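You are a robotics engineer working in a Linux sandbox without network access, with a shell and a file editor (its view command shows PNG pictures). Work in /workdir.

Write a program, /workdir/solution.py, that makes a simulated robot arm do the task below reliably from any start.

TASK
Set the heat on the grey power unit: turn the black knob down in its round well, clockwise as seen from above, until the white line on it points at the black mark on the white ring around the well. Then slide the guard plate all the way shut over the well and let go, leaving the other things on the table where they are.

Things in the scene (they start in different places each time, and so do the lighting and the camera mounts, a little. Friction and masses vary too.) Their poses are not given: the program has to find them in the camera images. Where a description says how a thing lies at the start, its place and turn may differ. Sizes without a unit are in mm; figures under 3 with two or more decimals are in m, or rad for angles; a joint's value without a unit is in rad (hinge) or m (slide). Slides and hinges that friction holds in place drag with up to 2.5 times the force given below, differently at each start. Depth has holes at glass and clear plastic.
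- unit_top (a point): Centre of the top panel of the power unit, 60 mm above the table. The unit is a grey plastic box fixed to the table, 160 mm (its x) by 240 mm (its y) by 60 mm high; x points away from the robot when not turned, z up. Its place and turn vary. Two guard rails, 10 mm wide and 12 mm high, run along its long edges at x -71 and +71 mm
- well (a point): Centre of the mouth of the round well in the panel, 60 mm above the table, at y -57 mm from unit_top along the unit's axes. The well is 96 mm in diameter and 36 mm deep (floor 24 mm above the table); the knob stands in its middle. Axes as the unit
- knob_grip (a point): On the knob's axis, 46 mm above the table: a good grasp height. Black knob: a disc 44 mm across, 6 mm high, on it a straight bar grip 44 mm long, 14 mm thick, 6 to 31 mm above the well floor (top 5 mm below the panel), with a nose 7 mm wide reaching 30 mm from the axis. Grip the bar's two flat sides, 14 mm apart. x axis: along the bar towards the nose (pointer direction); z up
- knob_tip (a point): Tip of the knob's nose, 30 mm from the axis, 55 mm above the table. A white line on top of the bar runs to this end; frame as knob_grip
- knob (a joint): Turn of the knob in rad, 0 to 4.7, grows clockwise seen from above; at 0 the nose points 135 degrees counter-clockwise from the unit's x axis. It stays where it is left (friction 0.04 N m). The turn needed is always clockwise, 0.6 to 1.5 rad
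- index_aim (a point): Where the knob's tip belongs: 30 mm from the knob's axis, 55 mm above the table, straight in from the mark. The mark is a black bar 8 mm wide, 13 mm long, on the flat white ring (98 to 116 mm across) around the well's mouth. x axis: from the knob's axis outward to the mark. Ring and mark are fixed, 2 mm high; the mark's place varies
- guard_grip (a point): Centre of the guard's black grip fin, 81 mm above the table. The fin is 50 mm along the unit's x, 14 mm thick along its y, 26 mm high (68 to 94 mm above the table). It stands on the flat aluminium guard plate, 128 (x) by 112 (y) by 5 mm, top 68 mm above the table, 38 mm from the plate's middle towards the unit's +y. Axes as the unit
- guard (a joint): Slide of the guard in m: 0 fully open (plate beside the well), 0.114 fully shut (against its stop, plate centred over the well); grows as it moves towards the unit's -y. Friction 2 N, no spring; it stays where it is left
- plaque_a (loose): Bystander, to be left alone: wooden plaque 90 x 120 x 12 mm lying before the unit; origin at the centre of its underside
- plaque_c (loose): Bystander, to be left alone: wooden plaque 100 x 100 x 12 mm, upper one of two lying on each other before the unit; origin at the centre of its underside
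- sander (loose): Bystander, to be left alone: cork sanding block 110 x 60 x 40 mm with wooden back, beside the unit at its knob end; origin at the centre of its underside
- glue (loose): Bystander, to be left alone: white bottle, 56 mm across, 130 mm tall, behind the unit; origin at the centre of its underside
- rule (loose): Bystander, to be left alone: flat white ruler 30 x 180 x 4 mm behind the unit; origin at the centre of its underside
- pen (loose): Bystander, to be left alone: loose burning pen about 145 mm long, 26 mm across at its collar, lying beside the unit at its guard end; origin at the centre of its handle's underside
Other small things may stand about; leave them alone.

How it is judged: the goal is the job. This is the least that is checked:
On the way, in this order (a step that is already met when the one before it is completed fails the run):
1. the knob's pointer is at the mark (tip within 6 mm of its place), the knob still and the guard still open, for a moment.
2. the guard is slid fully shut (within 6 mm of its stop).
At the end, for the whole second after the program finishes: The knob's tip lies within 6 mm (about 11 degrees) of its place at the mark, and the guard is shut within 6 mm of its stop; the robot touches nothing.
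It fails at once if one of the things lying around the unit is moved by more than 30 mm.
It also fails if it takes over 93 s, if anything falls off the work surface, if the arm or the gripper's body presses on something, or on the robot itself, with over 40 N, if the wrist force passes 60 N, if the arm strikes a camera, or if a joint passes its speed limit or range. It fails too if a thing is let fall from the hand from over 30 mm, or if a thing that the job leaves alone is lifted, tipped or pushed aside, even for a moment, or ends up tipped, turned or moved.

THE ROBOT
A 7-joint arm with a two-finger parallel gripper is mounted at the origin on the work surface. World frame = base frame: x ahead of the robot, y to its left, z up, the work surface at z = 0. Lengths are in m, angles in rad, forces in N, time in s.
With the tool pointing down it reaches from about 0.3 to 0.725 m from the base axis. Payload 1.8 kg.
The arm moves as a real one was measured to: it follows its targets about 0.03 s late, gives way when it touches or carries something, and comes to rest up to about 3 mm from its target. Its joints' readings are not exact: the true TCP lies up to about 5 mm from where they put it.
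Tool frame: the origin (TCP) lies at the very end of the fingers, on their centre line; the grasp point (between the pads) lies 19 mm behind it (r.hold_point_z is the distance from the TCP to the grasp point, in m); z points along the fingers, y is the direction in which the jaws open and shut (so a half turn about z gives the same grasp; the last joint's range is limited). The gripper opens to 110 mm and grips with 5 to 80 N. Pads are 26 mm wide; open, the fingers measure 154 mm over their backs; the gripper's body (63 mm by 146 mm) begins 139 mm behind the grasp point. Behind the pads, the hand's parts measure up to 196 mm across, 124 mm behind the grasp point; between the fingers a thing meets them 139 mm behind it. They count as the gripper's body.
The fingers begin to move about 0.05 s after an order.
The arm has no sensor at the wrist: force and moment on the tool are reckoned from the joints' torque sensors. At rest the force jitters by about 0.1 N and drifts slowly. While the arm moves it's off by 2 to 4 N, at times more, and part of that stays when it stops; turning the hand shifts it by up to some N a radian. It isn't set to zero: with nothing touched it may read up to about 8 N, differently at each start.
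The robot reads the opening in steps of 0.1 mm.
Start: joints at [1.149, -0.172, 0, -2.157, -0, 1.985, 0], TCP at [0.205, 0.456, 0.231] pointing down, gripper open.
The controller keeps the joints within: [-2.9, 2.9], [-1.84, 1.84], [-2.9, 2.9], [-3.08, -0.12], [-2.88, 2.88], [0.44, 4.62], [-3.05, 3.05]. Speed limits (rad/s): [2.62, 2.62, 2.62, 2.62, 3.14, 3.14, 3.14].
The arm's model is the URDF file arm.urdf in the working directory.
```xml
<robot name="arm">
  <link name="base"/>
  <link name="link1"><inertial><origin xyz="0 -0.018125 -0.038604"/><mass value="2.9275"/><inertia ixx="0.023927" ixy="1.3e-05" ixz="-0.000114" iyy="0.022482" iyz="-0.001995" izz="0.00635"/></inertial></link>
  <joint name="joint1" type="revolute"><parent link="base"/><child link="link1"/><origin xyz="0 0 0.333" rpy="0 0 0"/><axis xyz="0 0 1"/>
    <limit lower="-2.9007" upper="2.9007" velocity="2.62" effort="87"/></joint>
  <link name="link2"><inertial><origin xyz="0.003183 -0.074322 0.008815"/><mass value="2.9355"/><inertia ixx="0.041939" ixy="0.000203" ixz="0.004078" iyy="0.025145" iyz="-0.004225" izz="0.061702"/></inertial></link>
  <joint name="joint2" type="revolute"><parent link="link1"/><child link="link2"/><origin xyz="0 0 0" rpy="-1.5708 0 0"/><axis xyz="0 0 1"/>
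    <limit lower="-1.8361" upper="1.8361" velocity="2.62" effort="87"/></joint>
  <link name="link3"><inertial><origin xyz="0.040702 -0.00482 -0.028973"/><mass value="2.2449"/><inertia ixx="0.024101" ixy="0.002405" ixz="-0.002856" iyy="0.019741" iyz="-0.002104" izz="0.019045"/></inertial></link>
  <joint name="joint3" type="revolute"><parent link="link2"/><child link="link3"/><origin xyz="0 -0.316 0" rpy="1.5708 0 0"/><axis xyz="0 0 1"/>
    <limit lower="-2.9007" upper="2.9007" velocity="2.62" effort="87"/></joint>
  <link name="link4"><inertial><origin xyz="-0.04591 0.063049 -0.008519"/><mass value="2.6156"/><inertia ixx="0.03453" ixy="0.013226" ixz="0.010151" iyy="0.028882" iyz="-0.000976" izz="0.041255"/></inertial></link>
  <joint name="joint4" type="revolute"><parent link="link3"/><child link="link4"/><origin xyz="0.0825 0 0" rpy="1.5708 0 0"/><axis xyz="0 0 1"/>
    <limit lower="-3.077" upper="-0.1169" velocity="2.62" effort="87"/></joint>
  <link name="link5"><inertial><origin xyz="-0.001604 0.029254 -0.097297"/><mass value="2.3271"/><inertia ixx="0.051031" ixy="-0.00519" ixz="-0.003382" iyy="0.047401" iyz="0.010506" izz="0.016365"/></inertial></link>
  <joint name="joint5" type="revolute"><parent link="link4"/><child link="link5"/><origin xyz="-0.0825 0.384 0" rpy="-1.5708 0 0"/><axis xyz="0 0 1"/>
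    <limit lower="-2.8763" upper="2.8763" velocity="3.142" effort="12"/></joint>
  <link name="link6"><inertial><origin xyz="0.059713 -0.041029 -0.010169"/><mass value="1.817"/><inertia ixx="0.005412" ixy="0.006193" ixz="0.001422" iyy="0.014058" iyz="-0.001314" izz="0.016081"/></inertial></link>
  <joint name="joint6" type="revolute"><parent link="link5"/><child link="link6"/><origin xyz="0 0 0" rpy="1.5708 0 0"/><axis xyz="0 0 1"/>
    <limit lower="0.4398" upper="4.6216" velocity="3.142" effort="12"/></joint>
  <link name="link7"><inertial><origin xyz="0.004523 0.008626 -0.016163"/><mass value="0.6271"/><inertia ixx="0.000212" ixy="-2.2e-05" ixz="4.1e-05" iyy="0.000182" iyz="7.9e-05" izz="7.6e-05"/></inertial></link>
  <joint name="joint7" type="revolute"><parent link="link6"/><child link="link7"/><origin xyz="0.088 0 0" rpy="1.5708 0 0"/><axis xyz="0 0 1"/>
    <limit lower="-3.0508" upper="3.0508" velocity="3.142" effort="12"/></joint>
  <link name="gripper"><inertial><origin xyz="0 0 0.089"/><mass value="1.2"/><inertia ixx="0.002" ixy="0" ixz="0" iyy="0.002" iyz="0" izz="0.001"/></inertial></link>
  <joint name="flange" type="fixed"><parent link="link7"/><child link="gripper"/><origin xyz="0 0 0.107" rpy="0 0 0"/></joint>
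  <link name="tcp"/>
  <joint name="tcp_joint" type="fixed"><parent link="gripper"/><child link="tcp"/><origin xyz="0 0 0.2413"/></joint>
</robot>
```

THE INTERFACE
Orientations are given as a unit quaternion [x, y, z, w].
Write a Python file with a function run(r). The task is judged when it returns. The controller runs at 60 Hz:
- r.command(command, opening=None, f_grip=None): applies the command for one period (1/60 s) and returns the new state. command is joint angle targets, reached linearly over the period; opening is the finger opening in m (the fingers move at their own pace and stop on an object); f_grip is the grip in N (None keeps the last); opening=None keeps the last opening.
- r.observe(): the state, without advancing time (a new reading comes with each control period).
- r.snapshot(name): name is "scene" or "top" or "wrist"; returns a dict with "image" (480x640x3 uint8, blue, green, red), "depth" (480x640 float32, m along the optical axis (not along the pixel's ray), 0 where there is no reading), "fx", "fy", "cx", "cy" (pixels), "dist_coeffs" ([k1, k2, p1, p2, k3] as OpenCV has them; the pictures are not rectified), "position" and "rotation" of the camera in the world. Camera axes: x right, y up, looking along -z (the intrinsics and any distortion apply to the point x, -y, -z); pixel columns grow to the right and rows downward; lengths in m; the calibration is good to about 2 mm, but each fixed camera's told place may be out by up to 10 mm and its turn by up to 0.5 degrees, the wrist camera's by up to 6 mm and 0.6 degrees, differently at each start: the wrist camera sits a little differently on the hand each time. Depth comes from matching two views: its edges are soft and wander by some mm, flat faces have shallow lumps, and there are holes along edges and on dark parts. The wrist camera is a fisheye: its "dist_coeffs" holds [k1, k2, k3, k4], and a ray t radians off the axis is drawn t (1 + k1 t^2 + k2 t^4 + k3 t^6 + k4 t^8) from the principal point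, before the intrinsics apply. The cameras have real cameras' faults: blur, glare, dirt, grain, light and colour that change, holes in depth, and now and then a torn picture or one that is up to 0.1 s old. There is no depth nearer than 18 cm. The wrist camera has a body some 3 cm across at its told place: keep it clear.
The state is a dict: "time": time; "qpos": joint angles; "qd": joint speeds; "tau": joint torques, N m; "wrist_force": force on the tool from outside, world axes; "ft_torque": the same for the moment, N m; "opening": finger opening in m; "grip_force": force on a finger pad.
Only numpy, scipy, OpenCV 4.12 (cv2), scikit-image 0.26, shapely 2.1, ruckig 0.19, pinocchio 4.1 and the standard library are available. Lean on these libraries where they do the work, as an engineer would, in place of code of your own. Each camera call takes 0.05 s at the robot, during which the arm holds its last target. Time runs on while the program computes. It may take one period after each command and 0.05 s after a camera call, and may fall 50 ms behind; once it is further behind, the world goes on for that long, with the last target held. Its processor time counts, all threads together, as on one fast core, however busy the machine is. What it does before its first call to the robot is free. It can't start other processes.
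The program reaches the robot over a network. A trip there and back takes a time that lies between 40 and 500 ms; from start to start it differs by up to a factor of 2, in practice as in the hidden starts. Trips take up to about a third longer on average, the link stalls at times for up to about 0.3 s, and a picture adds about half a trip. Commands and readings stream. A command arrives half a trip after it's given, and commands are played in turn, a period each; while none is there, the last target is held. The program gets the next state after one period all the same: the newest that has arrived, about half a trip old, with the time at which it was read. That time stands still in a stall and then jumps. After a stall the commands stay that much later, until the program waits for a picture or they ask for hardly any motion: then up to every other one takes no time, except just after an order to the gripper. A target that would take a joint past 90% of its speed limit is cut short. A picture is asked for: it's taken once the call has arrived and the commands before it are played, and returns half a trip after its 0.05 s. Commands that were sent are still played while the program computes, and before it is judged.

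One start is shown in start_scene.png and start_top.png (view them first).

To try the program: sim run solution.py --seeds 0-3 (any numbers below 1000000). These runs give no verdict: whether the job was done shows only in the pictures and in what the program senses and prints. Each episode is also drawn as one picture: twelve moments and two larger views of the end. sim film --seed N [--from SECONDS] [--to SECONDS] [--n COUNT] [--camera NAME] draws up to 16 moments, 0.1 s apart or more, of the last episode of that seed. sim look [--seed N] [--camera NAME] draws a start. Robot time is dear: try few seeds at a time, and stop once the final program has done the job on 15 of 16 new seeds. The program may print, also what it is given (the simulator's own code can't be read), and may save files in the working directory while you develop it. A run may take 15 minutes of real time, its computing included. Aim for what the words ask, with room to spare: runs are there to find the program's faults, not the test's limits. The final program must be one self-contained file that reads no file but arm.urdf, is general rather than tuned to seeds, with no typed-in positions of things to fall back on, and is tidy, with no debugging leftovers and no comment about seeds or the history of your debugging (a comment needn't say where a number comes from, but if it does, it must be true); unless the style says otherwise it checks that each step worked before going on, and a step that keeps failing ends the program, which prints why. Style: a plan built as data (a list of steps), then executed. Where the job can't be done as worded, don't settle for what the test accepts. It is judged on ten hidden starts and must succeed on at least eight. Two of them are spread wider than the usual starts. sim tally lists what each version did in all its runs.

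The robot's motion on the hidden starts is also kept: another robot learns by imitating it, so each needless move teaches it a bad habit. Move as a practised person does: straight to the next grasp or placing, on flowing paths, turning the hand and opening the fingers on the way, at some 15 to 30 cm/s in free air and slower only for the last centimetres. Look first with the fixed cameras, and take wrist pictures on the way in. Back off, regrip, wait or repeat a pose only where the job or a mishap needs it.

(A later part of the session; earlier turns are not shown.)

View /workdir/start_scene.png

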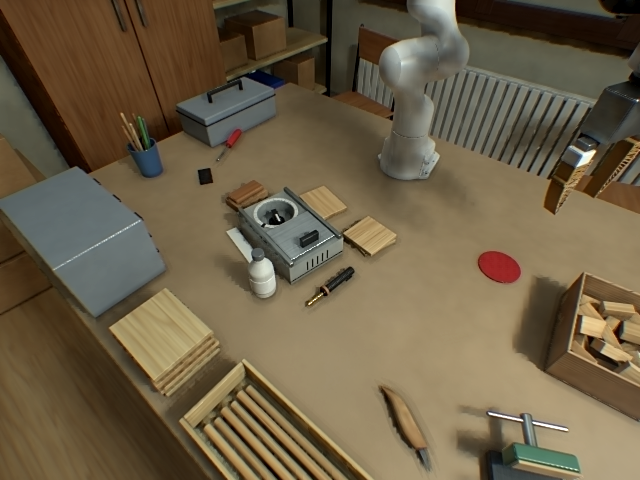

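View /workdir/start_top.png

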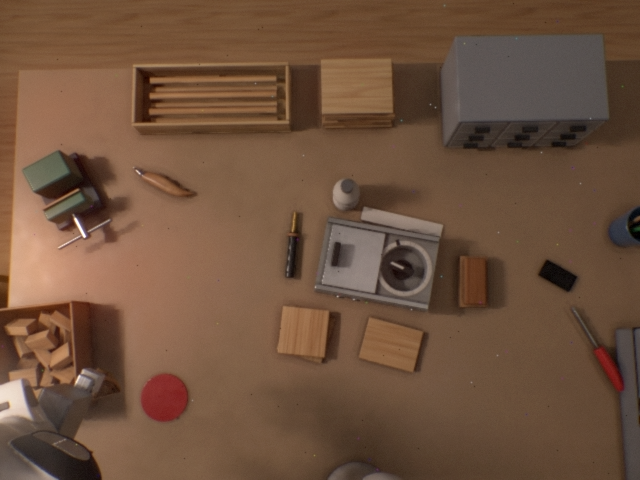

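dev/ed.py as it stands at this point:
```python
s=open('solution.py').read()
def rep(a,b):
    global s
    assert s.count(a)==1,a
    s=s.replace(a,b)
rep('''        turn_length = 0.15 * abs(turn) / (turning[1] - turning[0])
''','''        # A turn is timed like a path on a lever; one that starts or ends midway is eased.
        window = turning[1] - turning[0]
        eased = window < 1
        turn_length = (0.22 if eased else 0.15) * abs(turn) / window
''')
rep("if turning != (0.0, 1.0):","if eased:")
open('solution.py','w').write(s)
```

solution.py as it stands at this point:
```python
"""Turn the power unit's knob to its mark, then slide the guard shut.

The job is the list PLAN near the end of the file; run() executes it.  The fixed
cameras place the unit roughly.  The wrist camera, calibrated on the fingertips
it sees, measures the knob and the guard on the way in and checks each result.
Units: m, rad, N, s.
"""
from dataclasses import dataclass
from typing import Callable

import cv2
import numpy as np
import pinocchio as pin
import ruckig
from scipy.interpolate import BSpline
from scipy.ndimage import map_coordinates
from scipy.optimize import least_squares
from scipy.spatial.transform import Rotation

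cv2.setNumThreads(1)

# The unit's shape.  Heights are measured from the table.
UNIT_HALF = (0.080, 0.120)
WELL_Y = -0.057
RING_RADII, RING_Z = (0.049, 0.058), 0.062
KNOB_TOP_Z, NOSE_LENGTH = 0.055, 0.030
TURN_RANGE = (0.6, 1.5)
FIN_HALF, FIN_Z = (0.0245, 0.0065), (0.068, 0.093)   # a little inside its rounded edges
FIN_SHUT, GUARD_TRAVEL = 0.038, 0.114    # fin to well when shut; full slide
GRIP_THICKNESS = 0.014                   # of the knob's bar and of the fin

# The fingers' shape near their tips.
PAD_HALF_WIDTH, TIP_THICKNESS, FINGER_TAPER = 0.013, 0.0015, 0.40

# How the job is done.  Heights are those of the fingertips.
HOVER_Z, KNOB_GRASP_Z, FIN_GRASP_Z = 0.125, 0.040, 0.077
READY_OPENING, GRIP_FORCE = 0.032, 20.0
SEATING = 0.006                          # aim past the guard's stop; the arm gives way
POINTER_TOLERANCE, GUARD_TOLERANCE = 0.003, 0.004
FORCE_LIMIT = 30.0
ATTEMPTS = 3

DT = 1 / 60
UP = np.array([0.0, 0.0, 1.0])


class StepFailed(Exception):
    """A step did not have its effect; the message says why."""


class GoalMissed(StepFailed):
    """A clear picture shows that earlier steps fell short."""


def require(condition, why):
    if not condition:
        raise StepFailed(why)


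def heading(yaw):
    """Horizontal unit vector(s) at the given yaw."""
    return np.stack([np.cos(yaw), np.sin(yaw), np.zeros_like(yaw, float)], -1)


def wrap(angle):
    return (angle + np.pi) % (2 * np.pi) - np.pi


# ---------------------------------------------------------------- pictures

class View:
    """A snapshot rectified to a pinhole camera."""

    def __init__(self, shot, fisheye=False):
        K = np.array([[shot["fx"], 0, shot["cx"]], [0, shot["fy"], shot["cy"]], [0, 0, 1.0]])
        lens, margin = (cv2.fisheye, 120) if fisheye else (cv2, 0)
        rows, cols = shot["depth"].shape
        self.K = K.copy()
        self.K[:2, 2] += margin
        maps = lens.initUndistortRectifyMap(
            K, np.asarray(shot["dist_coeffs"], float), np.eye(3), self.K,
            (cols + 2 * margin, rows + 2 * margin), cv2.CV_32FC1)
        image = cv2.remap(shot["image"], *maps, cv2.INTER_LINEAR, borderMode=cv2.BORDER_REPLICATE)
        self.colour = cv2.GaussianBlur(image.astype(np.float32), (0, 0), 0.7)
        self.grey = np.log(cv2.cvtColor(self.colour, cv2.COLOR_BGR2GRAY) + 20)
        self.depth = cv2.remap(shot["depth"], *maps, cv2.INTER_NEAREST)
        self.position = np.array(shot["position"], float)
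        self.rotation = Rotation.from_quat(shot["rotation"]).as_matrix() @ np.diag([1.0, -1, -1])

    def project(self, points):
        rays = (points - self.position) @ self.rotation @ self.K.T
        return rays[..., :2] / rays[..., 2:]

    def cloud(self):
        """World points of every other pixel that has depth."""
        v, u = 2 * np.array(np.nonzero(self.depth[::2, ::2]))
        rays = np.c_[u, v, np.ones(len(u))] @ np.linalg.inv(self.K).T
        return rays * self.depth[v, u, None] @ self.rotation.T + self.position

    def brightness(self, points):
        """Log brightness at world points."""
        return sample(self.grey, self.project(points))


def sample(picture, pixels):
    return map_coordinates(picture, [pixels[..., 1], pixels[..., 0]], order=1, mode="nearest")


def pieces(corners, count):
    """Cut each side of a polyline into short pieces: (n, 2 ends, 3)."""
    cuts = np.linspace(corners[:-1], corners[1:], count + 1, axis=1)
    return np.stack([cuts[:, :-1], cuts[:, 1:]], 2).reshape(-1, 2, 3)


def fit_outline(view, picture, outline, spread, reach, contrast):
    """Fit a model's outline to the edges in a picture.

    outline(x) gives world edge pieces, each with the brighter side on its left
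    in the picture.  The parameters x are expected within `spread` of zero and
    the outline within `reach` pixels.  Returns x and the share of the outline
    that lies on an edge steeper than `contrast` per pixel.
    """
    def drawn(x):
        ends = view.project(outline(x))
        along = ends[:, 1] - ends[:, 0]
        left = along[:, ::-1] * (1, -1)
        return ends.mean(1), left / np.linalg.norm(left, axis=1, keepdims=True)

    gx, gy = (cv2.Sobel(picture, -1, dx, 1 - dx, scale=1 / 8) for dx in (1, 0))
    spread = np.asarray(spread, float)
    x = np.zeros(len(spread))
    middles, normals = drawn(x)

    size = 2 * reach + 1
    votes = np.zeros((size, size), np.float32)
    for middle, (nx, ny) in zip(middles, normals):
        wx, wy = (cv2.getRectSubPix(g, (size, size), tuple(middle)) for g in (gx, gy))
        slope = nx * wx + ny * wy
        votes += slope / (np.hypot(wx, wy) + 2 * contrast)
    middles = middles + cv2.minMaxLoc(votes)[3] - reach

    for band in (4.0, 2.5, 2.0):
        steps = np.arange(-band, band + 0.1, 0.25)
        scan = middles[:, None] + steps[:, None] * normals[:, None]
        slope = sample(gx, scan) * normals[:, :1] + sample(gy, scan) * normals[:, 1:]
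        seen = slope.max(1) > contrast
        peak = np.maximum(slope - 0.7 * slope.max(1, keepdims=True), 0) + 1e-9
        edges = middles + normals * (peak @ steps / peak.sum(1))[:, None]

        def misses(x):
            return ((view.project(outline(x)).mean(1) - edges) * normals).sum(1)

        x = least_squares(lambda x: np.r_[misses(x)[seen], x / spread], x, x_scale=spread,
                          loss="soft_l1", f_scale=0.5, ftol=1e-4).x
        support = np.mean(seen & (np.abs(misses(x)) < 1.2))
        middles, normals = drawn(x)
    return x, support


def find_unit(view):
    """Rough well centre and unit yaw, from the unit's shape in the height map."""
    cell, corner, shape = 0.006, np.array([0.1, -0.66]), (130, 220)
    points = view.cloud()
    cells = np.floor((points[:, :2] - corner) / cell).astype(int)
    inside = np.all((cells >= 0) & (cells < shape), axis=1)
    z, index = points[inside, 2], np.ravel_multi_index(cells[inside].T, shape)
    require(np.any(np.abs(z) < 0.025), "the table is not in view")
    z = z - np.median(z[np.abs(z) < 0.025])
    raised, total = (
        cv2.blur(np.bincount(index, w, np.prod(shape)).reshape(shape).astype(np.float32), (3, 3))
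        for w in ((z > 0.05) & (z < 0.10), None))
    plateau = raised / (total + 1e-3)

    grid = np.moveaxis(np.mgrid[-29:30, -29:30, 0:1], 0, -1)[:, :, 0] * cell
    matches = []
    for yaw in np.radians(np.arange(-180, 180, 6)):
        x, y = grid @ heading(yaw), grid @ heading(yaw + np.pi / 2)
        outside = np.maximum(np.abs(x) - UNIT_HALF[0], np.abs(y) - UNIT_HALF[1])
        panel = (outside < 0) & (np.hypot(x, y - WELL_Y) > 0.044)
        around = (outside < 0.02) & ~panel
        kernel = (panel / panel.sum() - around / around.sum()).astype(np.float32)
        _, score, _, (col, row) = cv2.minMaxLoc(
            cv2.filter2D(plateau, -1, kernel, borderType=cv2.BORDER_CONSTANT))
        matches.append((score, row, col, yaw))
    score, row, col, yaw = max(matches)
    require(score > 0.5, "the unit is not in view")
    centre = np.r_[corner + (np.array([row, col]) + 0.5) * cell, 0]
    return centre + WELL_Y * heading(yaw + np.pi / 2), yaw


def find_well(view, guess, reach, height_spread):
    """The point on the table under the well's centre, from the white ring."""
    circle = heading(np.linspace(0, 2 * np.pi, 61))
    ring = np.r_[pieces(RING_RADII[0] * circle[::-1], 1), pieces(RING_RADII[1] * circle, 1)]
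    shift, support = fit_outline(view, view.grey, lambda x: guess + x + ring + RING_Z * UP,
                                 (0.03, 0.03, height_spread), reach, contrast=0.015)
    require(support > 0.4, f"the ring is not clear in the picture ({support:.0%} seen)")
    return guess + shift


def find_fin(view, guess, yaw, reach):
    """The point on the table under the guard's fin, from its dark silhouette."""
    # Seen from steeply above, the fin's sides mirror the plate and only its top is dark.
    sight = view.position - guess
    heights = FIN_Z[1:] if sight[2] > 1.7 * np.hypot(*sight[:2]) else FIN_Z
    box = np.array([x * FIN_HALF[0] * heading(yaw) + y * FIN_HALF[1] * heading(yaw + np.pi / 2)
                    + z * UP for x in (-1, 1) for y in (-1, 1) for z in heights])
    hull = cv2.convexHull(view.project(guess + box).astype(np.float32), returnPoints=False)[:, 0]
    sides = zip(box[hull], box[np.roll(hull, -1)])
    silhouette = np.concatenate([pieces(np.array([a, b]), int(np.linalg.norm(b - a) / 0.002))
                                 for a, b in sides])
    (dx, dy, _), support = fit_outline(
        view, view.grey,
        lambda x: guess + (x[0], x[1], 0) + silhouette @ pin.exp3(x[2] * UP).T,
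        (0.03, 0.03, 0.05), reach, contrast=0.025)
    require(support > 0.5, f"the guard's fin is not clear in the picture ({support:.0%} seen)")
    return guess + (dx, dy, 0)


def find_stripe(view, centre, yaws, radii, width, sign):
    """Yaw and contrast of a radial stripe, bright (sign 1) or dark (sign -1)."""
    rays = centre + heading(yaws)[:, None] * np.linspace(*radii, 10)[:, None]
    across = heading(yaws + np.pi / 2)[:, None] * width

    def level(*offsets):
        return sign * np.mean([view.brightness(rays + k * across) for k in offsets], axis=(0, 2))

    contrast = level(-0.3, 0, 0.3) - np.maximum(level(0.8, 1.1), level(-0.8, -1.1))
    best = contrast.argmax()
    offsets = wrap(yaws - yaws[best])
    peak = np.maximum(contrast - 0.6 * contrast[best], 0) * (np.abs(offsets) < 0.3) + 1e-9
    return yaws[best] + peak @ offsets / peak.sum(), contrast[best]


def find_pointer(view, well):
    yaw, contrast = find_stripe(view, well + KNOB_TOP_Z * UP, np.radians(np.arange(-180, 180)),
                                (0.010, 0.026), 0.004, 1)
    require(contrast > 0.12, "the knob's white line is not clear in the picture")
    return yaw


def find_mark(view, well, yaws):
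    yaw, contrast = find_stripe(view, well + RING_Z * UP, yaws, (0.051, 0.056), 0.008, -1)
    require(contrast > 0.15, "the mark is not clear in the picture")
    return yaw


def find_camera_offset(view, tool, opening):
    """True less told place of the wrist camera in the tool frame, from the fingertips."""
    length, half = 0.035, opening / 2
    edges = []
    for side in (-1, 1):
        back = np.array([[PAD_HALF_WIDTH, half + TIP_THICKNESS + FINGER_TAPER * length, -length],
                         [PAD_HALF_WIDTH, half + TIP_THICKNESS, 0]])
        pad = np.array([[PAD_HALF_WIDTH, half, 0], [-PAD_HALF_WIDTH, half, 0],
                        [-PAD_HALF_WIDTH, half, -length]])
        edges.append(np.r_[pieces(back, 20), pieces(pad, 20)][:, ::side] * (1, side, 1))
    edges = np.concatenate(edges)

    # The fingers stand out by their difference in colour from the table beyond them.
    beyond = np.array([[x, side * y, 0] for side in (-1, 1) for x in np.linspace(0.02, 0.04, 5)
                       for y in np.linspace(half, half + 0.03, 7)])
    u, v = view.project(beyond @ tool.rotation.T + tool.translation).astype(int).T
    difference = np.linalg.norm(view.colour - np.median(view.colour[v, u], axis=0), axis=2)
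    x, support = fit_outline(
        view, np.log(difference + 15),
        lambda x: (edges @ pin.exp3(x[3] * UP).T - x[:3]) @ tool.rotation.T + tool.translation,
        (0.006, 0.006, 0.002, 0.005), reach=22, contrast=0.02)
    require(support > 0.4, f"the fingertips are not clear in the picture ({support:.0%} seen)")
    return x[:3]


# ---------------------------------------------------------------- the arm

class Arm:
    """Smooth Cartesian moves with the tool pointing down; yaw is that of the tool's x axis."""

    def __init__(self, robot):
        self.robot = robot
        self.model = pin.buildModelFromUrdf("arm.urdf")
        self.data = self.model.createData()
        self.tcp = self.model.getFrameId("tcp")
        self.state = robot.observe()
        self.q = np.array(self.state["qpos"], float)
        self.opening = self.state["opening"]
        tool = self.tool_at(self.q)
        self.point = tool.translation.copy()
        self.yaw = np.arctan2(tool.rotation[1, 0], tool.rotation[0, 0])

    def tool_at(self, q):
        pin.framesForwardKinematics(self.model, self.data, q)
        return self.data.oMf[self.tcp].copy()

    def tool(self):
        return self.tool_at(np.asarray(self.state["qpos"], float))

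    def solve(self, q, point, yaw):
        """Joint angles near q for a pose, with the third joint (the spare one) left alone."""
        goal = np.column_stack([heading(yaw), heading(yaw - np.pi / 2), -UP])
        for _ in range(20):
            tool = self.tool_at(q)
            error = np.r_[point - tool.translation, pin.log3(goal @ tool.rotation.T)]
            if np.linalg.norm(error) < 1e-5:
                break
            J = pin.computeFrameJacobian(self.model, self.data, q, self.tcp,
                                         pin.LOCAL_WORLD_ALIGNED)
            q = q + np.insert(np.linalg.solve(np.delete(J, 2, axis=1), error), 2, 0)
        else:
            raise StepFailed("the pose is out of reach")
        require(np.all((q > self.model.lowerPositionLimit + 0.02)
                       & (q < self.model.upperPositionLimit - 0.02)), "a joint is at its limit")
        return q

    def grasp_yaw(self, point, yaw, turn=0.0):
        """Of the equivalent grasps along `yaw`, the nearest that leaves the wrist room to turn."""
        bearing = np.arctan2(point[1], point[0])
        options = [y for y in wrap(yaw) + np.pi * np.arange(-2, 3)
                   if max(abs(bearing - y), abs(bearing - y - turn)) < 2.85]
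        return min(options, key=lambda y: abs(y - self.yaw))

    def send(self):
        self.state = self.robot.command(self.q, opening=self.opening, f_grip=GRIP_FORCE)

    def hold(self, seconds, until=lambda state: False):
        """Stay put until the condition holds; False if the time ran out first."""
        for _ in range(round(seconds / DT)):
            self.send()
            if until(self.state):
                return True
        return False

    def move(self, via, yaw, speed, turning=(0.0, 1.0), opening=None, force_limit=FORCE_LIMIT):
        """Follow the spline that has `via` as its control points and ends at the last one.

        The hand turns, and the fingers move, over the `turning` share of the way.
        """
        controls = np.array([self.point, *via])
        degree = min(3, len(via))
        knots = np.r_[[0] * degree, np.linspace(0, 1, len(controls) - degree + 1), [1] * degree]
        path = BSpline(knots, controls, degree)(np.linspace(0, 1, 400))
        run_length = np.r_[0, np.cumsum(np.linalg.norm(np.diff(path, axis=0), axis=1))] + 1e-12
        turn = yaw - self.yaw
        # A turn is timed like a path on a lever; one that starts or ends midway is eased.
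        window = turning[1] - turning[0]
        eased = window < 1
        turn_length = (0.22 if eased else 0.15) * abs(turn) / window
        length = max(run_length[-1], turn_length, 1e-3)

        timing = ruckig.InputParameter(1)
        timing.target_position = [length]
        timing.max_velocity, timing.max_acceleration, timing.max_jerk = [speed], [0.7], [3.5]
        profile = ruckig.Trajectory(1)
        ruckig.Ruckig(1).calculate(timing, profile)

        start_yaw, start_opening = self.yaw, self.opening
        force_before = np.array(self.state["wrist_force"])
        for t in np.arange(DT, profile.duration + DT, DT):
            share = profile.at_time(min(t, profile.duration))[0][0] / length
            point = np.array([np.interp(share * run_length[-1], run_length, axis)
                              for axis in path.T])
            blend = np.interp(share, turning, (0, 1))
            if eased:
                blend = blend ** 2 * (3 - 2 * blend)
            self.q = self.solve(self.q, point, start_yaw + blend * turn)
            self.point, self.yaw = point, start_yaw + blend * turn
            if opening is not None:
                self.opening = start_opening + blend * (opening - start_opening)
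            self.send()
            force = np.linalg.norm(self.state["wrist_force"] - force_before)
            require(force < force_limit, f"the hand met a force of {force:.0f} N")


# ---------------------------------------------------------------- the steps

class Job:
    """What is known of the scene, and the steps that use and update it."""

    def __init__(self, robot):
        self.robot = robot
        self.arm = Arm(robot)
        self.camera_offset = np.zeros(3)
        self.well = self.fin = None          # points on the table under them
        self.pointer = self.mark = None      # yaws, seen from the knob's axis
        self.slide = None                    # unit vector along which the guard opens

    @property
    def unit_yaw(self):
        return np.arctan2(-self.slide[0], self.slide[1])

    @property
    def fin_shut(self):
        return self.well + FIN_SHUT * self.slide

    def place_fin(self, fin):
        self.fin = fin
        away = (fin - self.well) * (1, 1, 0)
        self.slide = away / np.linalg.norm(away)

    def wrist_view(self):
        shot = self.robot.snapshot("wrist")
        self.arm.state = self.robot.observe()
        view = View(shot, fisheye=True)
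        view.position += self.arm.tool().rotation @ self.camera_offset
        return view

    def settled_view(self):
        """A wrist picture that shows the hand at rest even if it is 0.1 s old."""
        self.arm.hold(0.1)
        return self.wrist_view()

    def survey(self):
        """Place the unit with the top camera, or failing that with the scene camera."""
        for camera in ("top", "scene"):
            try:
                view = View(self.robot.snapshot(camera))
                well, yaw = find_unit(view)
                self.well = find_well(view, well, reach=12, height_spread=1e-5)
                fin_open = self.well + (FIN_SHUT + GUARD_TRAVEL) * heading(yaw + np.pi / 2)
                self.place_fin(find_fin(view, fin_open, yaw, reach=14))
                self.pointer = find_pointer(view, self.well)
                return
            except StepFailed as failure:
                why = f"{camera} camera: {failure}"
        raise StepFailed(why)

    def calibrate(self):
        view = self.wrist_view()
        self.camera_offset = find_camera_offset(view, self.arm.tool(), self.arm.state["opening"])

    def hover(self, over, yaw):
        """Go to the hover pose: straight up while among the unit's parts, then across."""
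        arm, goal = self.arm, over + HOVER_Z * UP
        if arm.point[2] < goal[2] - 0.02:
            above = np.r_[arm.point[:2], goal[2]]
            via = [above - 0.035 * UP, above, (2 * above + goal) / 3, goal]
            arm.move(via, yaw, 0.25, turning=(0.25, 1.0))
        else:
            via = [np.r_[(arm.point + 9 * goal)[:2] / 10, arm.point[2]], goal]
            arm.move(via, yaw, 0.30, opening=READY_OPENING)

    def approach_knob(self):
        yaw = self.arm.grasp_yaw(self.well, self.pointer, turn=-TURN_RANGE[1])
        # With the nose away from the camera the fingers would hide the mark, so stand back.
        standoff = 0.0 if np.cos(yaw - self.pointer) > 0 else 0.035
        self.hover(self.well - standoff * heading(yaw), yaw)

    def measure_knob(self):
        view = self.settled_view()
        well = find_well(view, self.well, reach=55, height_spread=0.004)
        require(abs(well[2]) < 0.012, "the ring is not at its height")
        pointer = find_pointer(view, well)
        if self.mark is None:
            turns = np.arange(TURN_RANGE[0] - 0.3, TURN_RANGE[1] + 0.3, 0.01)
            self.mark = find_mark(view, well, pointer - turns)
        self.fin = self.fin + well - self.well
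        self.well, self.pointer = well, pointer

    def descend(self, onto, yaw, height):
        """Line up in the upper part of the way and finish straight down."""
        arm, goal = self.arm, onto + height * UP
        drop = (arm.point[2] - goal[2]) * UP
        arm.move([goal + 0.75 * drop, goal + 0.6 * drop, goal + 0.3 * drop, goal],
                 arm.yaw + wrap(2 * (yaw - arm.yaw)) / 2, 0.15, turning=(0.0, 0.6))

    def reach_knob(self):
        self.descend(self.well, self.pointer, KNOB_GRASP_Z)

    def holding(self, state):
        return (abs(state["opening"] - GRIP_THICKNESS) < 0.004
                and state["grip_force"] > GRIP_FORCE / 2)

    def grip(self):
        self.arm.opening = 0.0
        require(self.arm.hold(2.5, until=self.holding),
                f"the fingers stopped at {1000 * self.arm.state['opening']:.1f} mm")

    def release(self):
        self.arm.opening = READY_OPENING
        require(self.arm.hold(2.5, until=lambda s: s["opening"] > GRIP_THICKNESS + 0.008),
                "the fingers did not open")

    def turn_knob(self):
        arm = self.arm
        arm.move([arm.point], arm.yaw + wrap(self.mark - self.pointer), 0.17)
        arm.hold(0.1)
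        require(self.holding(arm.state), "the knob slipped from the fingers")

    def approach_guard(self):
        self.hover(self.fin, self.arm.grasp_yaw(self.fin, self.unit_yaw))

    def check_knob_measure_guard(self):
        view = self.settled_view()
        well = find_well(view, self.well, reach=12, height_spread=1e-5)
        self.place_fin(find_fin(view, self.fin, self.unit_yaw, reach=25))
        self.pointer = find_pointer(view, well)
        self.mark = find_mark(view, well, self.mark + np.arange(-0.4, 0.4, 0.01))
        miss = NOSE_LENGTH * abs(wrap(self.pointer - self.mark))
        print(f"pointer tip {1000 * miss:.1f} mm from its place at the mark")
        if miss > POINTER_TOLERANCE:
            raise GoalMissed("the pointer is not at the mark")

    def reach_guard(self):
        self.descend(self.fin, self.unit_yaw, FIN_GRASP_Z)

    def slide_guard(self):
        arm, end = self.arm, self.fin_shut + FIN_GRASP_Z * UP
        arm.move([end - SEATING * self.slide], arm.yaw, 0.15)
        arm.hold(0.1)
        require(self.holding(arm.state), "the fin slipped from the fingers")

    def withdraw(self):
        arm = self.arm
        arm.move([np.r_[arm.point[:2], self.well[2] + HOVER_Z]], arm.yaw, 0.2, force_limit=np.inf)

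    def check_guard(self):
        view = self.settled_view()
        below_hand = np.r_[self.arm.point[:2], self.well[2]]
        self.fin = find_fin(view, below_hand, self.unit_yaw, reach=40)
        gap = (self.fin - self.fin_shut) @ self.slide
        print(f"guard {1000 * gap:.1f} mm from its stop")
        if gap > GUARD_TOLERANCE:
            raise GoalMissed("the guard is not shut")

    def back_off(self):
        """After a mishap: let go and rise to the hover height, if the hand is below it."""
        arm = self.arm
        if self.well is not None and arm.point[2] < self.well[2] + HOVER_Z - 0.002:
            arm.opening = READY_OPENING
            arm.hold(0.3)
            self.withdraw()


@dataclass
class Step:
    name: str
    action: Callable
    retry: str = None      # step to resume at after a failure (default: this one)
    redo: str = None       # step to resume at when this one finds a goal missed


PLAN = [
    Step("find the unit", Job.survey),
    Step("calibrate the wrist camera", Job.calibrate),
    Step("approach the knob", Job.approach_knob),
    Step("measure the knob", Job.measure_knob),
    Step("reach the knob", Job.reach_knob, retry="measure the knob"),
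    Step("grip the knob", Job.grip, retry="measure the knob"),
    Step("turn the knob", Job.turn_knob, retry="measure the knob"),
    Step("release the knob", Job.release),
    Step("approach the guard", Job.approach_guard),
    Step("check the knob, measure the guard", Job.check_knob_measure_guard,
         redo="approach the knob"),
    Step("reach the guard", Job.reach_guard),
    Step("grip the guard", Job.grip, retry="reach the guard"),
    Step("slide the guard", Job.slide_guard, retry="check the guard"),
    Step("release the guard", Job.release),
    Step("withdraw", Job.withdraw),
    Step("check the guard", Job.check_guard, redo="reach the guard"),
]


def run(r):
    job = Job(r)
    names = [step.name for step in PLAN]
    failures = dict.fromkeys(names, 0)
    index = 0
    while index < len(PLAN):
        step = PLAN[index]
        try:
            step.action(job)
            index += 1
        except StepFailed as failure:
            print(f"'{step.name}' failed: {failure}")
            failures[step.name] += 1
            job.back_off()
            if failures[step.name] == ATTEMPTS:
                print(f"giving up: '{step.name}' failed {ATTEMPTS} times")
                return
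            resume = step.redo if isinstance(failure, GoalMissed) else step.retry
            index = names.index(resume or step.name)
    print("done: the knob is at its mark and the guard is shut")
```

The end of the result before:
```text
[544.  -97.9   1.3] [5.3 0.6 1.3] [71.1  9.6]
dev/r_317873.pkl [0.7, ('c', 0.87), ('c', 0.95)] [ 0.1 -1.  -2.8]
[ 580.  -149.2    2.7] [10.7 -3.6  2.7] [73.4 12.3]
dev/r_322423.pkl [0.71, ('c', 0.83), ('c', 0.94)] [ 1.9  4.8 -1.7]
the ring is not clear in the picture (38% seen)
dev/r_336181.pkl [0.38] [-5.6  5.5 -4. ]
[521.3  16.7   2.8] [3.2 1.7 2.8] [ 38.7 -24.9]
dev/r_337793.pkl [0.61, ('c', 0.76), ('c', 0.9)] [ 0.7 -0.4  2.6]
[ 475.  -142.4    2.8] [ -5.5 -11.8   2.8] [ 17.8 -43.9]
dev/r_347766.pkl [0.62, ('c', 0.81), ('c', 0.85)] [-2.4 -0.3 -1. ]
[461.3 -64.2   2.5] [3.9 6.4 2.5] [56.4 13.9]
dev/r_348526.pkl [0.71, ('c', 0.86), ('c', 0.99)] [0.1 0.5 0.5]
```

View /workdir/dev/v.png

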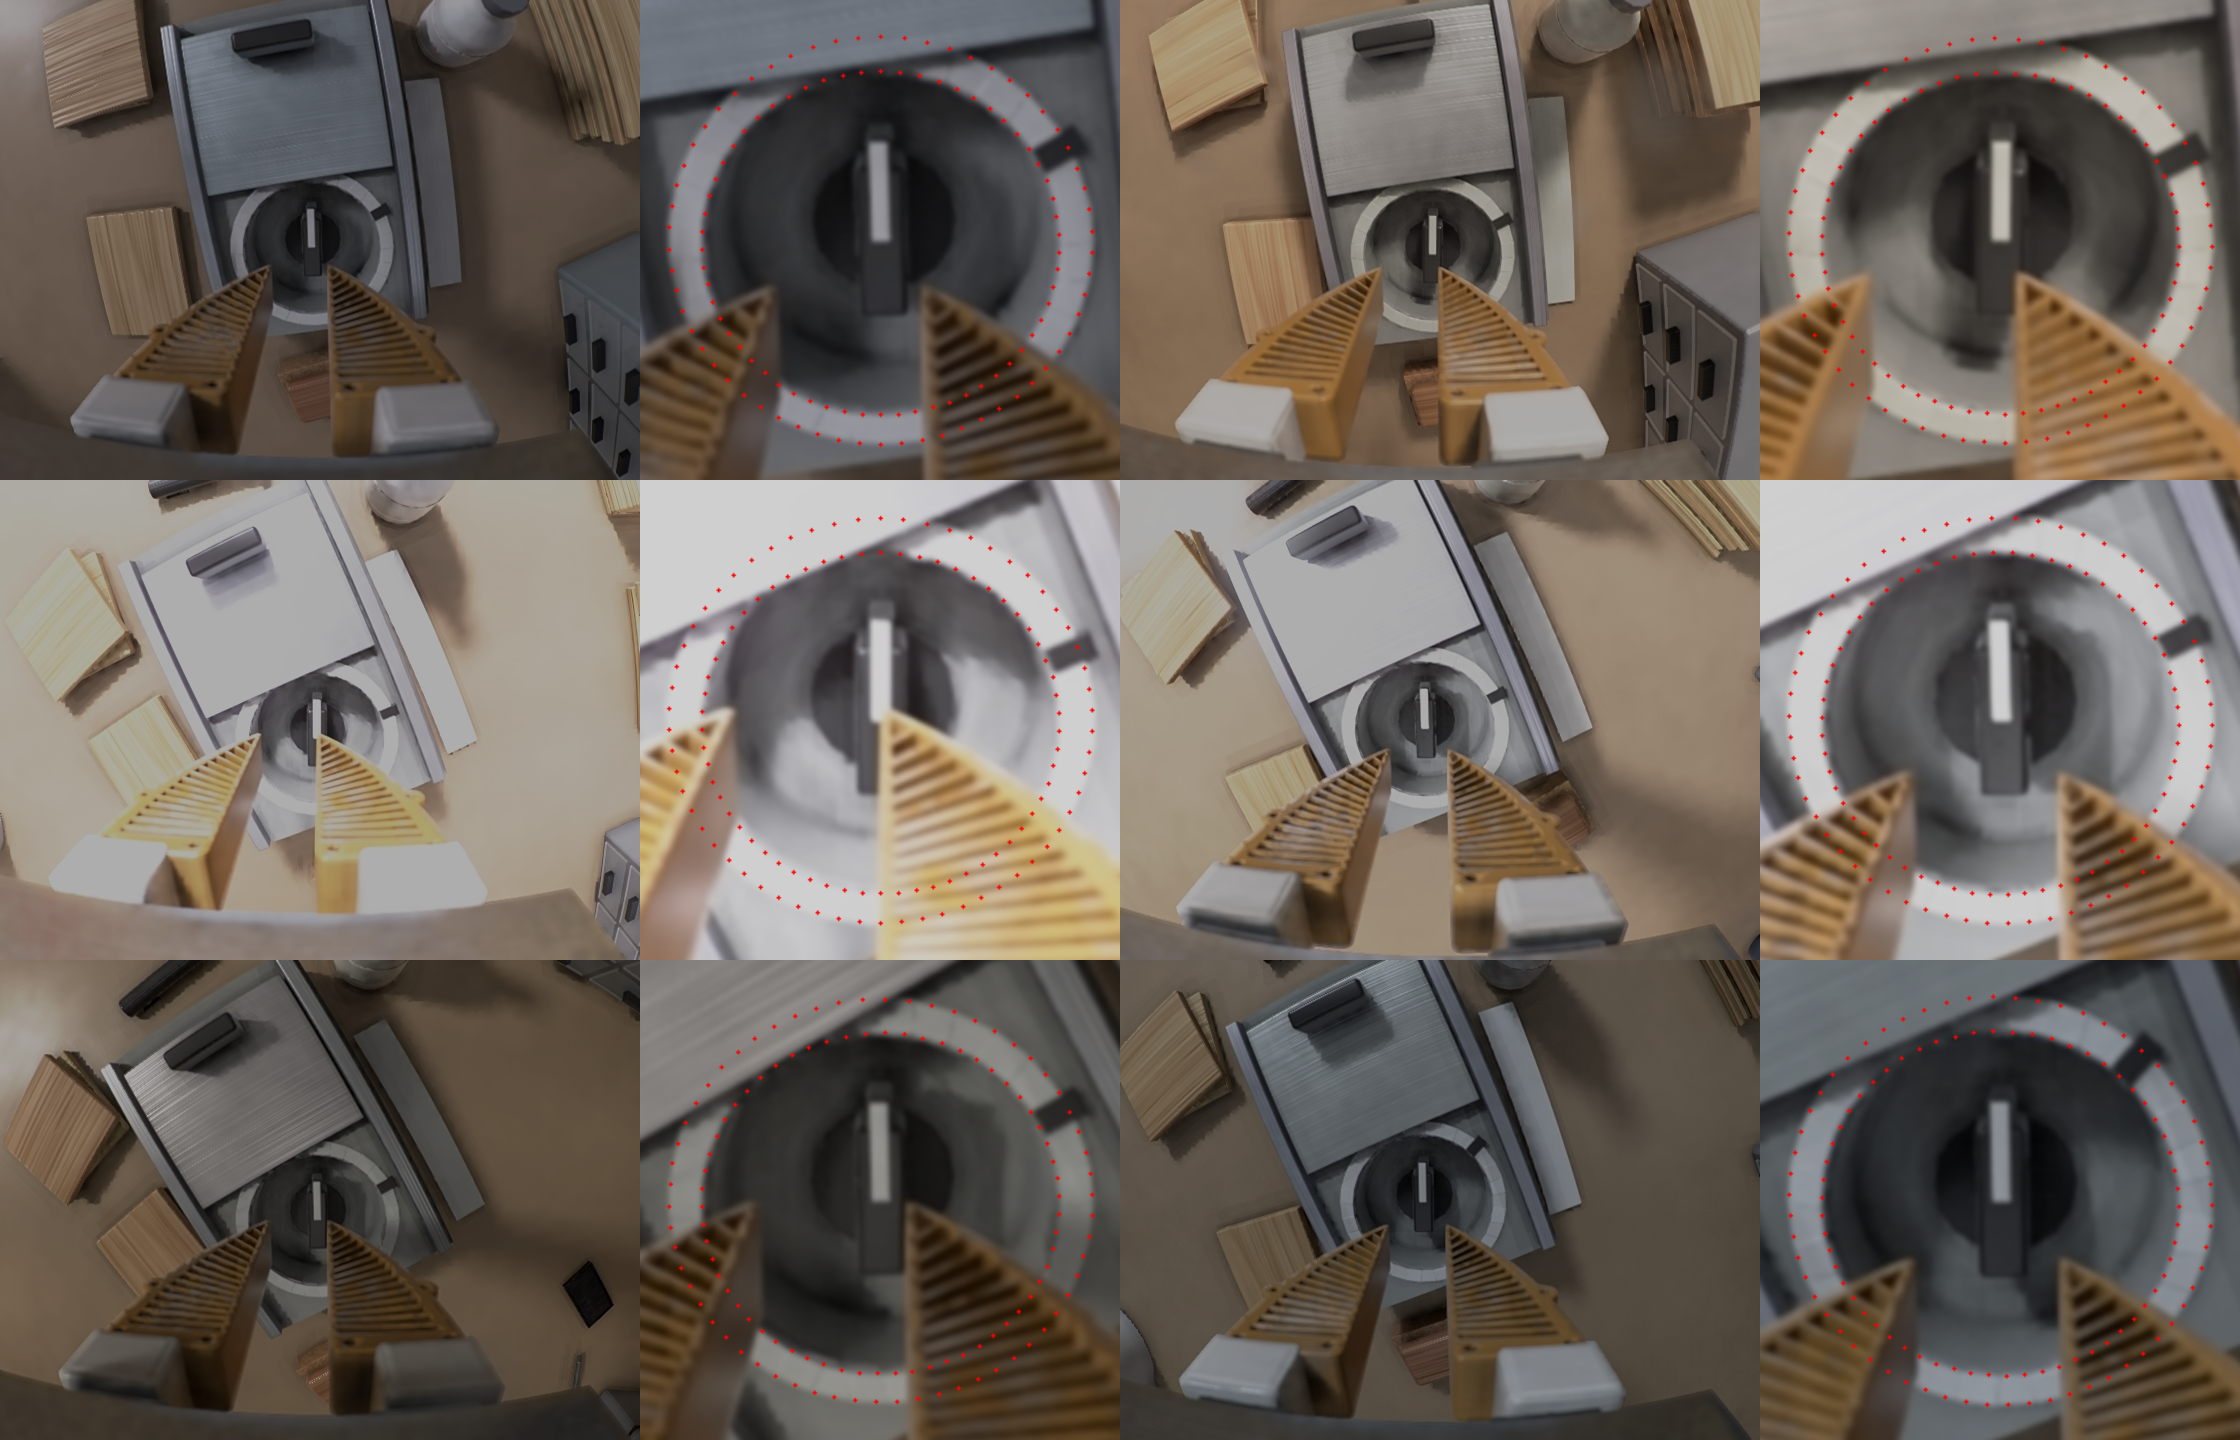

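```bash
cd /workdir; cat > dev/ed.py <<'E'
s=open('solution.py').read()
def rep(a,b):
    global s
    assert s.count(a)==1,a
    s=s.replace(a,b)
rep('''HOVER_Z, KNOB_GRASP_Z, FIN_GRASP_Z = 0.125, 0.040, 0.077
''','''KNOB_LOOK_Z, HOVER_Z = 0.155, 0.125
KNOB_GRASP_Z, FIN_GRASP_Z = 0.040, 0.077
''')
rep('''        self.position = np.array(shot''','''        self.visible = np.ones(self.grey.shape, np.float32)
        self.position = np.array(shot''')
rep('''    def brightness(self''','''    def hide(self, corners):
        """Ignore what lies behind the convex solid with these world corners."""
        hull = cv2.convexHull(self.project(corners).round().astype(np.int32))
        cv2.fillConvexPoly(self.visible, hull, 0)
        cv2.polylines(self.visible, [hull], True, 0, thickness=7)

    def brightness(self''')
rep('''Returns x and the share of the outline
    that lies''','''Returns x and the share of the visible
    outline that lies''')
rep("scale=1 / 8) for dx","scale=1 / 8) * view.visible for dx")
rep('''        support = np.mean(seen & (np.abs(misses(x)) < 1.2))
''','''        in_sight = max(sample(view.visible, middles).sum(), len(middles) / 2)
        support = np.sum(seen & (np.abs(misses(x)) < 1.2)) / in_sight
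''')
rep("reach, contrast=0.015)","reach, contrast=0.007)")
rep("reach, contrast=0.025)","reach, contrast=0.015)")
rep('''def find_camera_offset(''','''def finger_corners(opening, length):
    """Corners of the +y finger's last `length` in the tool frame: (tip|root, pad|back, +x|-x)."""
    return np.array([[[(x, opening / 2 + y, -z) for x in (PAD_HALF_WIDTH, -PAD_HALF_WIDTH)]
                      for y in (0, TIP_THICKNESS + FINGER_TAPER * z)] for z in (0, length)])


def find_camera_offset(''')
rep('''    length, half = 0.035, opening / 2
    edges = []
    for side in (-1, 1):
        back = np.array([[PAD_HALF_WIDTH, half + TIP_THICKNESS + FINGER_TAPER * length, -length],
                         [PAD_HALF_WIDTH, half + TIP_THICKNESS, 0]])
        pad = np.array([[PAD_HALF_WIDTH, half, 0], [-PAD_HALF_WIDTH, half, 0],
                        [-PAD_HALF_WIDTH, half, -length]])
        edges.append(np.r_[pieces(back, 20), pieces(pad, 20)][:, ::side] * (1, side, 1))
    edges = np.concatenate(edges)
''','''    (tip_pad, tip_back), (root_pad, root_back) = finger_corners(opening, 0.035)
    silhouette = np.r_[pieces(np.array([root_back[0], tip_back[0]]), 20),
                       pieces(np.array([*tip_pad, root_pad[1]]), 20)]
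    edges = np.r_[silhouette, silhouette[:, ::-1] * (1, -1, 1)]
''')
rep('''    beyond = np.array([[x, side * y, 0] for side in (-1, 1) for x in np.linspace(0.02, 0.04, 5)
                       for y in np.linspace(half, half + 0.03, 7)])''','''    beyond = np.array([[x, side * (opening / 2 + y), 0] for side in (-1, 1)
                       for x in np.linspace(0.02, 0.04, 5) for y in np.linspace(0, 0.03, 7)])''')
a=s.index("    def wrist_view(self)"); b=s.index("    def measure_knob")
s=s[:a]+'''    def wrist_view(self):
        shot = self.robot.snapshot("wrist")
        self.arm.state = self.robot.observe()
        return View(shot, fisheye=True)

    def look(self):
        """A calibrated wrist picture, of the hand at rest even if it is 0.1 s old."""
        self.arm.hold(0.1)
        view, tool = self.wrist_view(), self.arm.tool()
        view.position += tool.rotation @ self.camera_offset
        finger = finger_corners(self.arm.state["opening"], 0.09).reshape(-1, 3)
        for side in (-1, 1):
            view.hide(finger * (1, side, 1) @ tool.rotation.T + tool.translation)
        return view

    def survey(self):
        """Place the unit with the fixed cameras: their mean where they agree, else the first."""
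        sightings, reasons = [], []
        for camera in ("top", "scene"):
            view = View(self.robot.snapshot(camera))
            try:
                well, yaw = find_unit(view)
                well = find_well(view, well, reach=12, height_spread=1e-5)
                fin_open = well + (FIN_SHUT + GUARD_TRAVEL) * heading(yaw + np.pi / 2)
                fin = find_fin(view, fin_open, yaw, reach=14)
                sightings.append(np.array([well, fin, heading(find_pointer(view, well))]))
            except StepFailed as failure:
                reasons.append(f"{camera} camera: {failure}")
        require(sightings, "; ".join(reasons))
        agreeing = [s for s in sightings if np.abs(s - sightings[0])[:2].max() < 0.04]
        self.well, fin, nose = np.mean(agreeing, axis=0)
        self.place_fin(fin)
        self.pointer = np.arctan2(nose[1], nose[0])

    def calibrate(self):
        view = self.wrist_view()
        self.camera_offset = find_camera_offset(view, self.arm.tool(), self.arm.state["opening"])

    def travel(self, goal, yaw):
        """Cross to a point above the unit, rising first if the fingers are among its parts."""
        arm = self.arm
        if arm.point[2] < FIN_Z[1]:
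            above = np.r_[arm.point[:2], goal[2]]
            via = [above - 0.035 * UP, above, (2 * above + goal) / 3, goal]
            arm.move(via, yaw, 0.25, turning=(0.25, 1.0))
        else:
            via = [np.r_[(arm.point + 9 * goal)[:2] / 10, arm.point[2]], goal]
            arm.move(via, yaw, 0.30, opening=READY_OPENING)

    def approach_knob(self):
        yaw = self.arm.grasp_yaw(self.well, self.pointer, turn=-TURN_RANGE[1])
        # With the nose away from the camera the fingers would hide the mark, so stand back.
        standoff = 0.0 if np.cos(yaw - self.pointer) > 0 else 0.035
        self.travel(self.well - standoff * heading(yaw) + KNOB_LOOK_Z * UP, yaw)

'''+s[b:]
s=s.replace("self.settled_view()","self.look()")
rep("self.hover(self.fin, self","self.travel(self.fin + HOVER_Z * UP, self")
rep('''        below_hand = np.r_[self.arm.point[:2], self.well[2]]
        self.fin = find_fin(view, below_hand, self.unit_yaw, reach=40)''','''        self.fin = find_fin(view, self.fin, self.unit_yaw, reach=40)''')
rep('''        arm, end = self.arm, self.fin_shut + FIN_GRASP_Z * UP
        arm.move([end - SEATING * self.slide], arm.yaw, 0.15)
''','''        arm = self.arm
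        try:
            arm.move([self.fin_shut - SEATING * self.slide + FIN_GRASP_Z * UP], arm.yaw, 0.15)
        finally:
            self.fin = arm.point - FIN_GRASP_Z * UP
''')
rep('''            self.withdraw()

''','''            self.withdraw()

    def change_view(self):
        """After an unclear picture: draw back, which moves fingers, glare and dirt across it."""
        arm = self.arm
        arm.move([arm.point - 0.025 * heading(arm.yaw) + 0.01 * UP], arm.yaw, 0.15)

''')
a=s.index("@dataclass")
s=s[:a]+'''@dataclass
class Step:
    name: str
    action: Callable
    recover: Callable = None    # done after the step has failed
    retry: str = None           # step to resume at then (default: this one)
    redo: str = None            # step to resume at when this one finds a goal missed


PLAN = [
    Step("find the unit", Job.survey),
    Step("calibrate the wrist camera", Job.calibrate),
    Step("approach the knob", Job.approach_knob),
    Step("measure the knob", Job.measure_knob, Job.change_view),
    Step("reach the knob", Job.reach_knob, Job.back_off, retry="measure the knob"),
    Step("grip the knob", Job.grip, Job.back_off, retry="measure the knob"),
    Step("turn the knob", Job.turn_knob, Job.back_off, retry="measure the knob"),
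    Step("release the knob", Job.release),
    Step("approach the guard", Job.approach_guard, Job.back_off),
    Step("check the knob, measure the guard", Job.check_knob_measure_guard, Job.change_view,
         redo="approach the knob"),
    Step("reach the guard", Job.reach_guard, Job.back_off, retry="check the guard"),
    Step("grip the guard", Job.grip, Job.back_off, retry="check the guard"),
    Step("slide the guard", Job.slide_guard, Job.back_off, retry="check the guard"),
    Step("release the guard", Job.release),
    Step("withdraw", Job.withdraw),
    Step("check the guard", Job.check_guard, Job.change_view, redo="reach the guard"),
]


def execute(plan, job):
    """Run the steps in turn, going back as the plan says when one fails."""
    names = [step.name for step in plan]
    failures = dict.fromkeys(names, 0)
    index = 0
    while index < len(plan):
        step = plan[index]
        try:
            step.action(job)
            index += 1
        except StepFailed as failure:
            print(f"'{step.name}' failed: {failure}")
            failures[step.name] += 1
            missed = isinstance(failure, GoalMissed)
            if step.recover and not missed:
                step.recover(job)
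            require(failures[step.name] < ATTEMPTS, f"'{step.name}' failed {ATTEMPTS} times")
            index = names.index(step.redo if missed else step.retry or step.name)


def run(r):
    try:
        execute(PLAN, Job(r))
        print("done: the knob is at its mark and the guard is shut")
    except StepFailed as failure:
        print(f"giving up: {failure}")
'''
rep("if self.well is not None and arm.point[2]","if arm.point[2]")
open('solution.py','w').write(s)
E
python dev/ed.py
cat > dev/stress.py <<'E'
import sys; sys.path.insert(0,'.')
import pickle,glob,copy
import solution as S
from solution import *
sup=[]; o=S.fit_outline
def fo(*a,**k):
    x,s=o(*a,**k); sup.append(s); return x,s
S.fit_outline=fo
rng=np.random.default_rng(0)
def deg(im,m):
    f=im.astype(np.float32)
    if m=='over': top=np.percentile(f.mean(2),65); f=np.minimum(f,top)*175/top
    if m=='dark': f=f*.35+rng.normal(0,3,f.shape)
    if m=='blur': f=cv2.GaussianBlur(f,(0,0),1.8)
    if m=='grain': f=f+rng.normal(0,10,f.shape[:2])[...,None]
    if m=='haze': f=f*.45+95
    if m=='tear': r=rng.integers(180,300); f[r:]=np.roll(f[r:],12,1)
    return np.uint8(np.clip(f,0,255))
class R:
    def __init__(s,shots,m): s.sh=list(shots); s.m=m; s.st=shots[0][3]
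    def observe(s): return s.st
    def command(s,*a,**k): return s.st
    def snapshot(s,n):
        e=[x for x in s.sh if x[1]==n]
        if not e: e=[x for x in s.all if x[1]=='top']; d=dict(e[0][2]); return dict(d,image=deg(d['image'],s.m))
        e=e[0]; s.sh=[x for x in s.sh if x is not e]; s.st=e[3]; return dict(e[2],image=deg(e[2]['image'],s.m))
S.print=lambda *a:None
for f in sorted(glob.glob('dev/r_*'))[:int(sys.argv[1])]:
    d=pickle.load(open(f,'rb')); ref=None; print(f)
    for m in['none','over','dark','blur','grain','haze','tear']:
        r=R(d['shots'],m); r.all=d['shots']; j=Job(r); sup.clear(); err=''; v=[]
        try:
            j.survey(); j.calibrate(); j.measure_knob(); v+=[*j.well*1e3,np.degrees(j.mark)]
            if any(s[0].startswith('check the g') for s in r.sh):
                j.check_knob_measure_guard(); v+=[*j.fin[:2]*1e3]; j.fin=j.fin_shut; j.check_guard()
        except StepFailed as e: err=str(e)
        if ref is None: ref=np.array(v)
        print('  %-6s'%m,np.round(sup,2),np.round(np.array(v)-ref[:len(v)],1),err)
E
python dev/stress.py 6
```

```text
dev/r_317873.pkl
  none   [0.9  1.   0.9  1.   0.82 0.85 0.88 1.   1.  ] [0. 0. 0. 0. 0. 0.] 
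  over   [0.89 1.   0.89 1.   0.82 0.46 0.27] [ 0.1 -0.1 -0.8 -0.4] the ring is not clear in the picture (27% seen)
  dark   [0.91 1.   0.9  1.   0.85 0.87 0.88 1.   0.97] [-0.2 -0.1 -0.8 -0.1 -0.2  0.2] 
  blur   [0.75 1.   0.75 1.   0.91 0.83 0.88 1.   1.  ] [-0.3 -0.1 -0.2 -0.  -0.   0.3] 
  grain  [0.89 1.   0.89 1.   0.84 0.84 0.9  0.98 0.98] [-0.1 -0.2 -0.5  0.  -0.2  0.1] 
  haze   [0.9 1.  0.9 1. ] [] top camera: the knob's white line is not clear in the picture; scene camera: the knob's white line is not clear in the picture
  tear   [0.9  1.   0.66 1.   0.86 0.61 0.47 1.  ] [ 1.5 -0.3  0.2  4.1] the pointer is not at the mark
dev/r_322423.pkl
  none   [0.84 1.   0.84 1.   0.92 0.89 0.8  0.98 1.  ] [0. 0. 0. 0. 0. 0.] 
  over   [0.38 0.38] [] top camera: the ring is not clear in the picture (38% seen); scene camera: the ring is not clear in the picture (38% seen)
  dark   [0.86 1.   0.88 1.   0.95 0.86 0.82 0.98 1.  ] [-0.   0.1 -0.6 -0.   0.   0.1] 
  blur   [0.69 1.   0.69 1.   1.   0.76 0.82 1.   1.  ] [-0.  -0.8  0.1  0.2 -0.4 -0.1] 
  grain  [0.84 1.   0.81 1.   0.92 0.89 0.73 0.97 0.95] [ 0.1  0.2  0.1 -0.   0.1  0. ] 
  haze   [0.91 1.   0.91 1.   0.94 0.89 0.79 1.   1.  ] [ 0.   0.2 -0.2 -0.1  0.   0.1] 
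  tear   [0.84 1.   0.69 1.   0.98 0.58 0.49 1.  ] [-6.7  2.2 -0.7 -0.3] the pointer is not at the mark
dev/r_336181.pkl
  none   [0.85 0.92 0.85 0.92 0.98 0.46] [0. 0. 0. 0.] 
  over   [0.26 0.26] [] top camera: the ring is not clear in the picture (26% seen); scene camera: the ring is not clear in the picture (26% seen)
  dark   [0.85 0.93 0.88 0.93 0.95 0.49] [ 0.   0.2 -1.  -0.2] 
  blur   [0.71 1.   0.71 1.   1.   0.54] [ 0.1 -0.3  0.9  0.1] 
  grain  [0.85 0.9  0.83 0.88 0.98 0.55] [-0.3  0.6 -0.5 -0.8] 
  haze   [0.86 1.   0.86 1.   0.98 0.5 ] [-0.1  0.3 -0.2 -0.1] 
  tear   [0.85 0.92 0.8  0.92 0.94 0.48] [ 1.6 -0.3  0.5  0.1] 
dev/r_337793.pkl
  none   [0.84 1.   0.84 1.   0.88 0.76 0.63 0.95 0.93] [0. 0. 0. 0. 0. 0.] 
  over   [0.25 0.25] [] top camera: the ring is not clear in the picture (25% seen); scene camera: the ring is not clear in the picture (25% seen)
  dark   [0.84 1.   0.86 1.   0.9  0.8  0.66 0.92 0.93] [ 0.1  0.1 -0.7 -0.1  0.1 -0. ] 
  blur   [0.73 0.98 0.73 0.98 0.9  0.75 0.58 0.97 0.97] [ 0.1  0.   1.3 -0.   0.1  0.1] 
  grain  [0.84 1.   0.87 0.98 0.87 0.81 0.64 0.93 0.93] [ 0.4  0.2  0.5 -0.1  0.2 -0.3] 
  haze   [0.84 0.98 0.84 0.98 0.9  0.8  0.63 0.98 0.95] [ 0.1  0.1 -0.3 -0.1  0.1 -0.1] 
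  tear   [0.74 1.   0.43 1.   0.67 0.63 0.32] [ 1.3 -0.3 -1.4  0.3] the ring is not clear in the picture (32% seen)
dev/r_347766.pkl
  none   [0.85 1.   0.85 1.   0.99 0.8  0.88 0.98 0.98] [0. 0. 0. 0. 0. 0.] 
  over   [0.35 0.35] [] top camera: the ring is not clear in the picture (35% seen); scene camera: the ring is not clear in the picture (35% seen)
  dark   [0.87 1.   0.87 1.   0.92 0.77 0.88 0.98 1.  ] [-0.1  0.  -0.6 -0.  -0.1  0.1] 
  blur   [0.74 1.   0.74 1.   0.99 0.79 0.85 1.   0.98] [-0.1 -0.2  0.8  0.  -0.1 -0. ] 
  grain  [0.85 1.   0.87 0.98 0.92 0.83 0.89 0.98 0.97] [-0.  -0.   0.1  0.1 -0.  -0. ] 
  haze   [0.86 1.   0.86 1.   0.98 0.77 0.86 1.   1.  ] [ 0.   0.  -0.3 -0.   0.  -0. ] 
  tear   [0.69 1.   0.64 1.   0.92 0.64 0.5  0.98] [ 0.7 -1.4  0.7 -0.5] the pointer is not at the mark
dev/r_348526.pkl
  none   [0.83 0.98 0.83 0.98 0.97 0.86 0.81 0.8  0.87] [0. 0. 0. 0. 0. 0.] 
  over   [0.75 0.98 0.75 0.98 0.95 0.51 0.51 0.77 0.82] [-0.1 -0.3  0.8  0.3 -0.1 -0.2] 
  dark   [0.84 0.93 0.82 0.97 0.92 0.91 0.85 0.93 0.85] [-0.1 -0.1 -0.7 -0.  -0.1  0.2] 
  blur   [0.75 1.   0.75 1.   0.97 0.84 0.84 0.62 0.77] [ 0.  -0.1  0.6 -0.  -0.  -0.7] 
  grain  [0.82 0.98 0.8  0.87 0.92 0.89 0.87 0.82 0.88] [ 0.   0.1 -0.4 -0.1  0.1  0.1] 
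  haze   [0.86 1.   0.86 1.  ] [] top camera: the knob's white line is not clear in the picture; scene camera: the knob's white line is not clear in the picture
  tear   [0.84 0.98 0.61 0.82 0.98 0.67 0.56 0.65 0.9 ] [-5.7  4.1 -0.2 -0.   0.1 -0.1]
```

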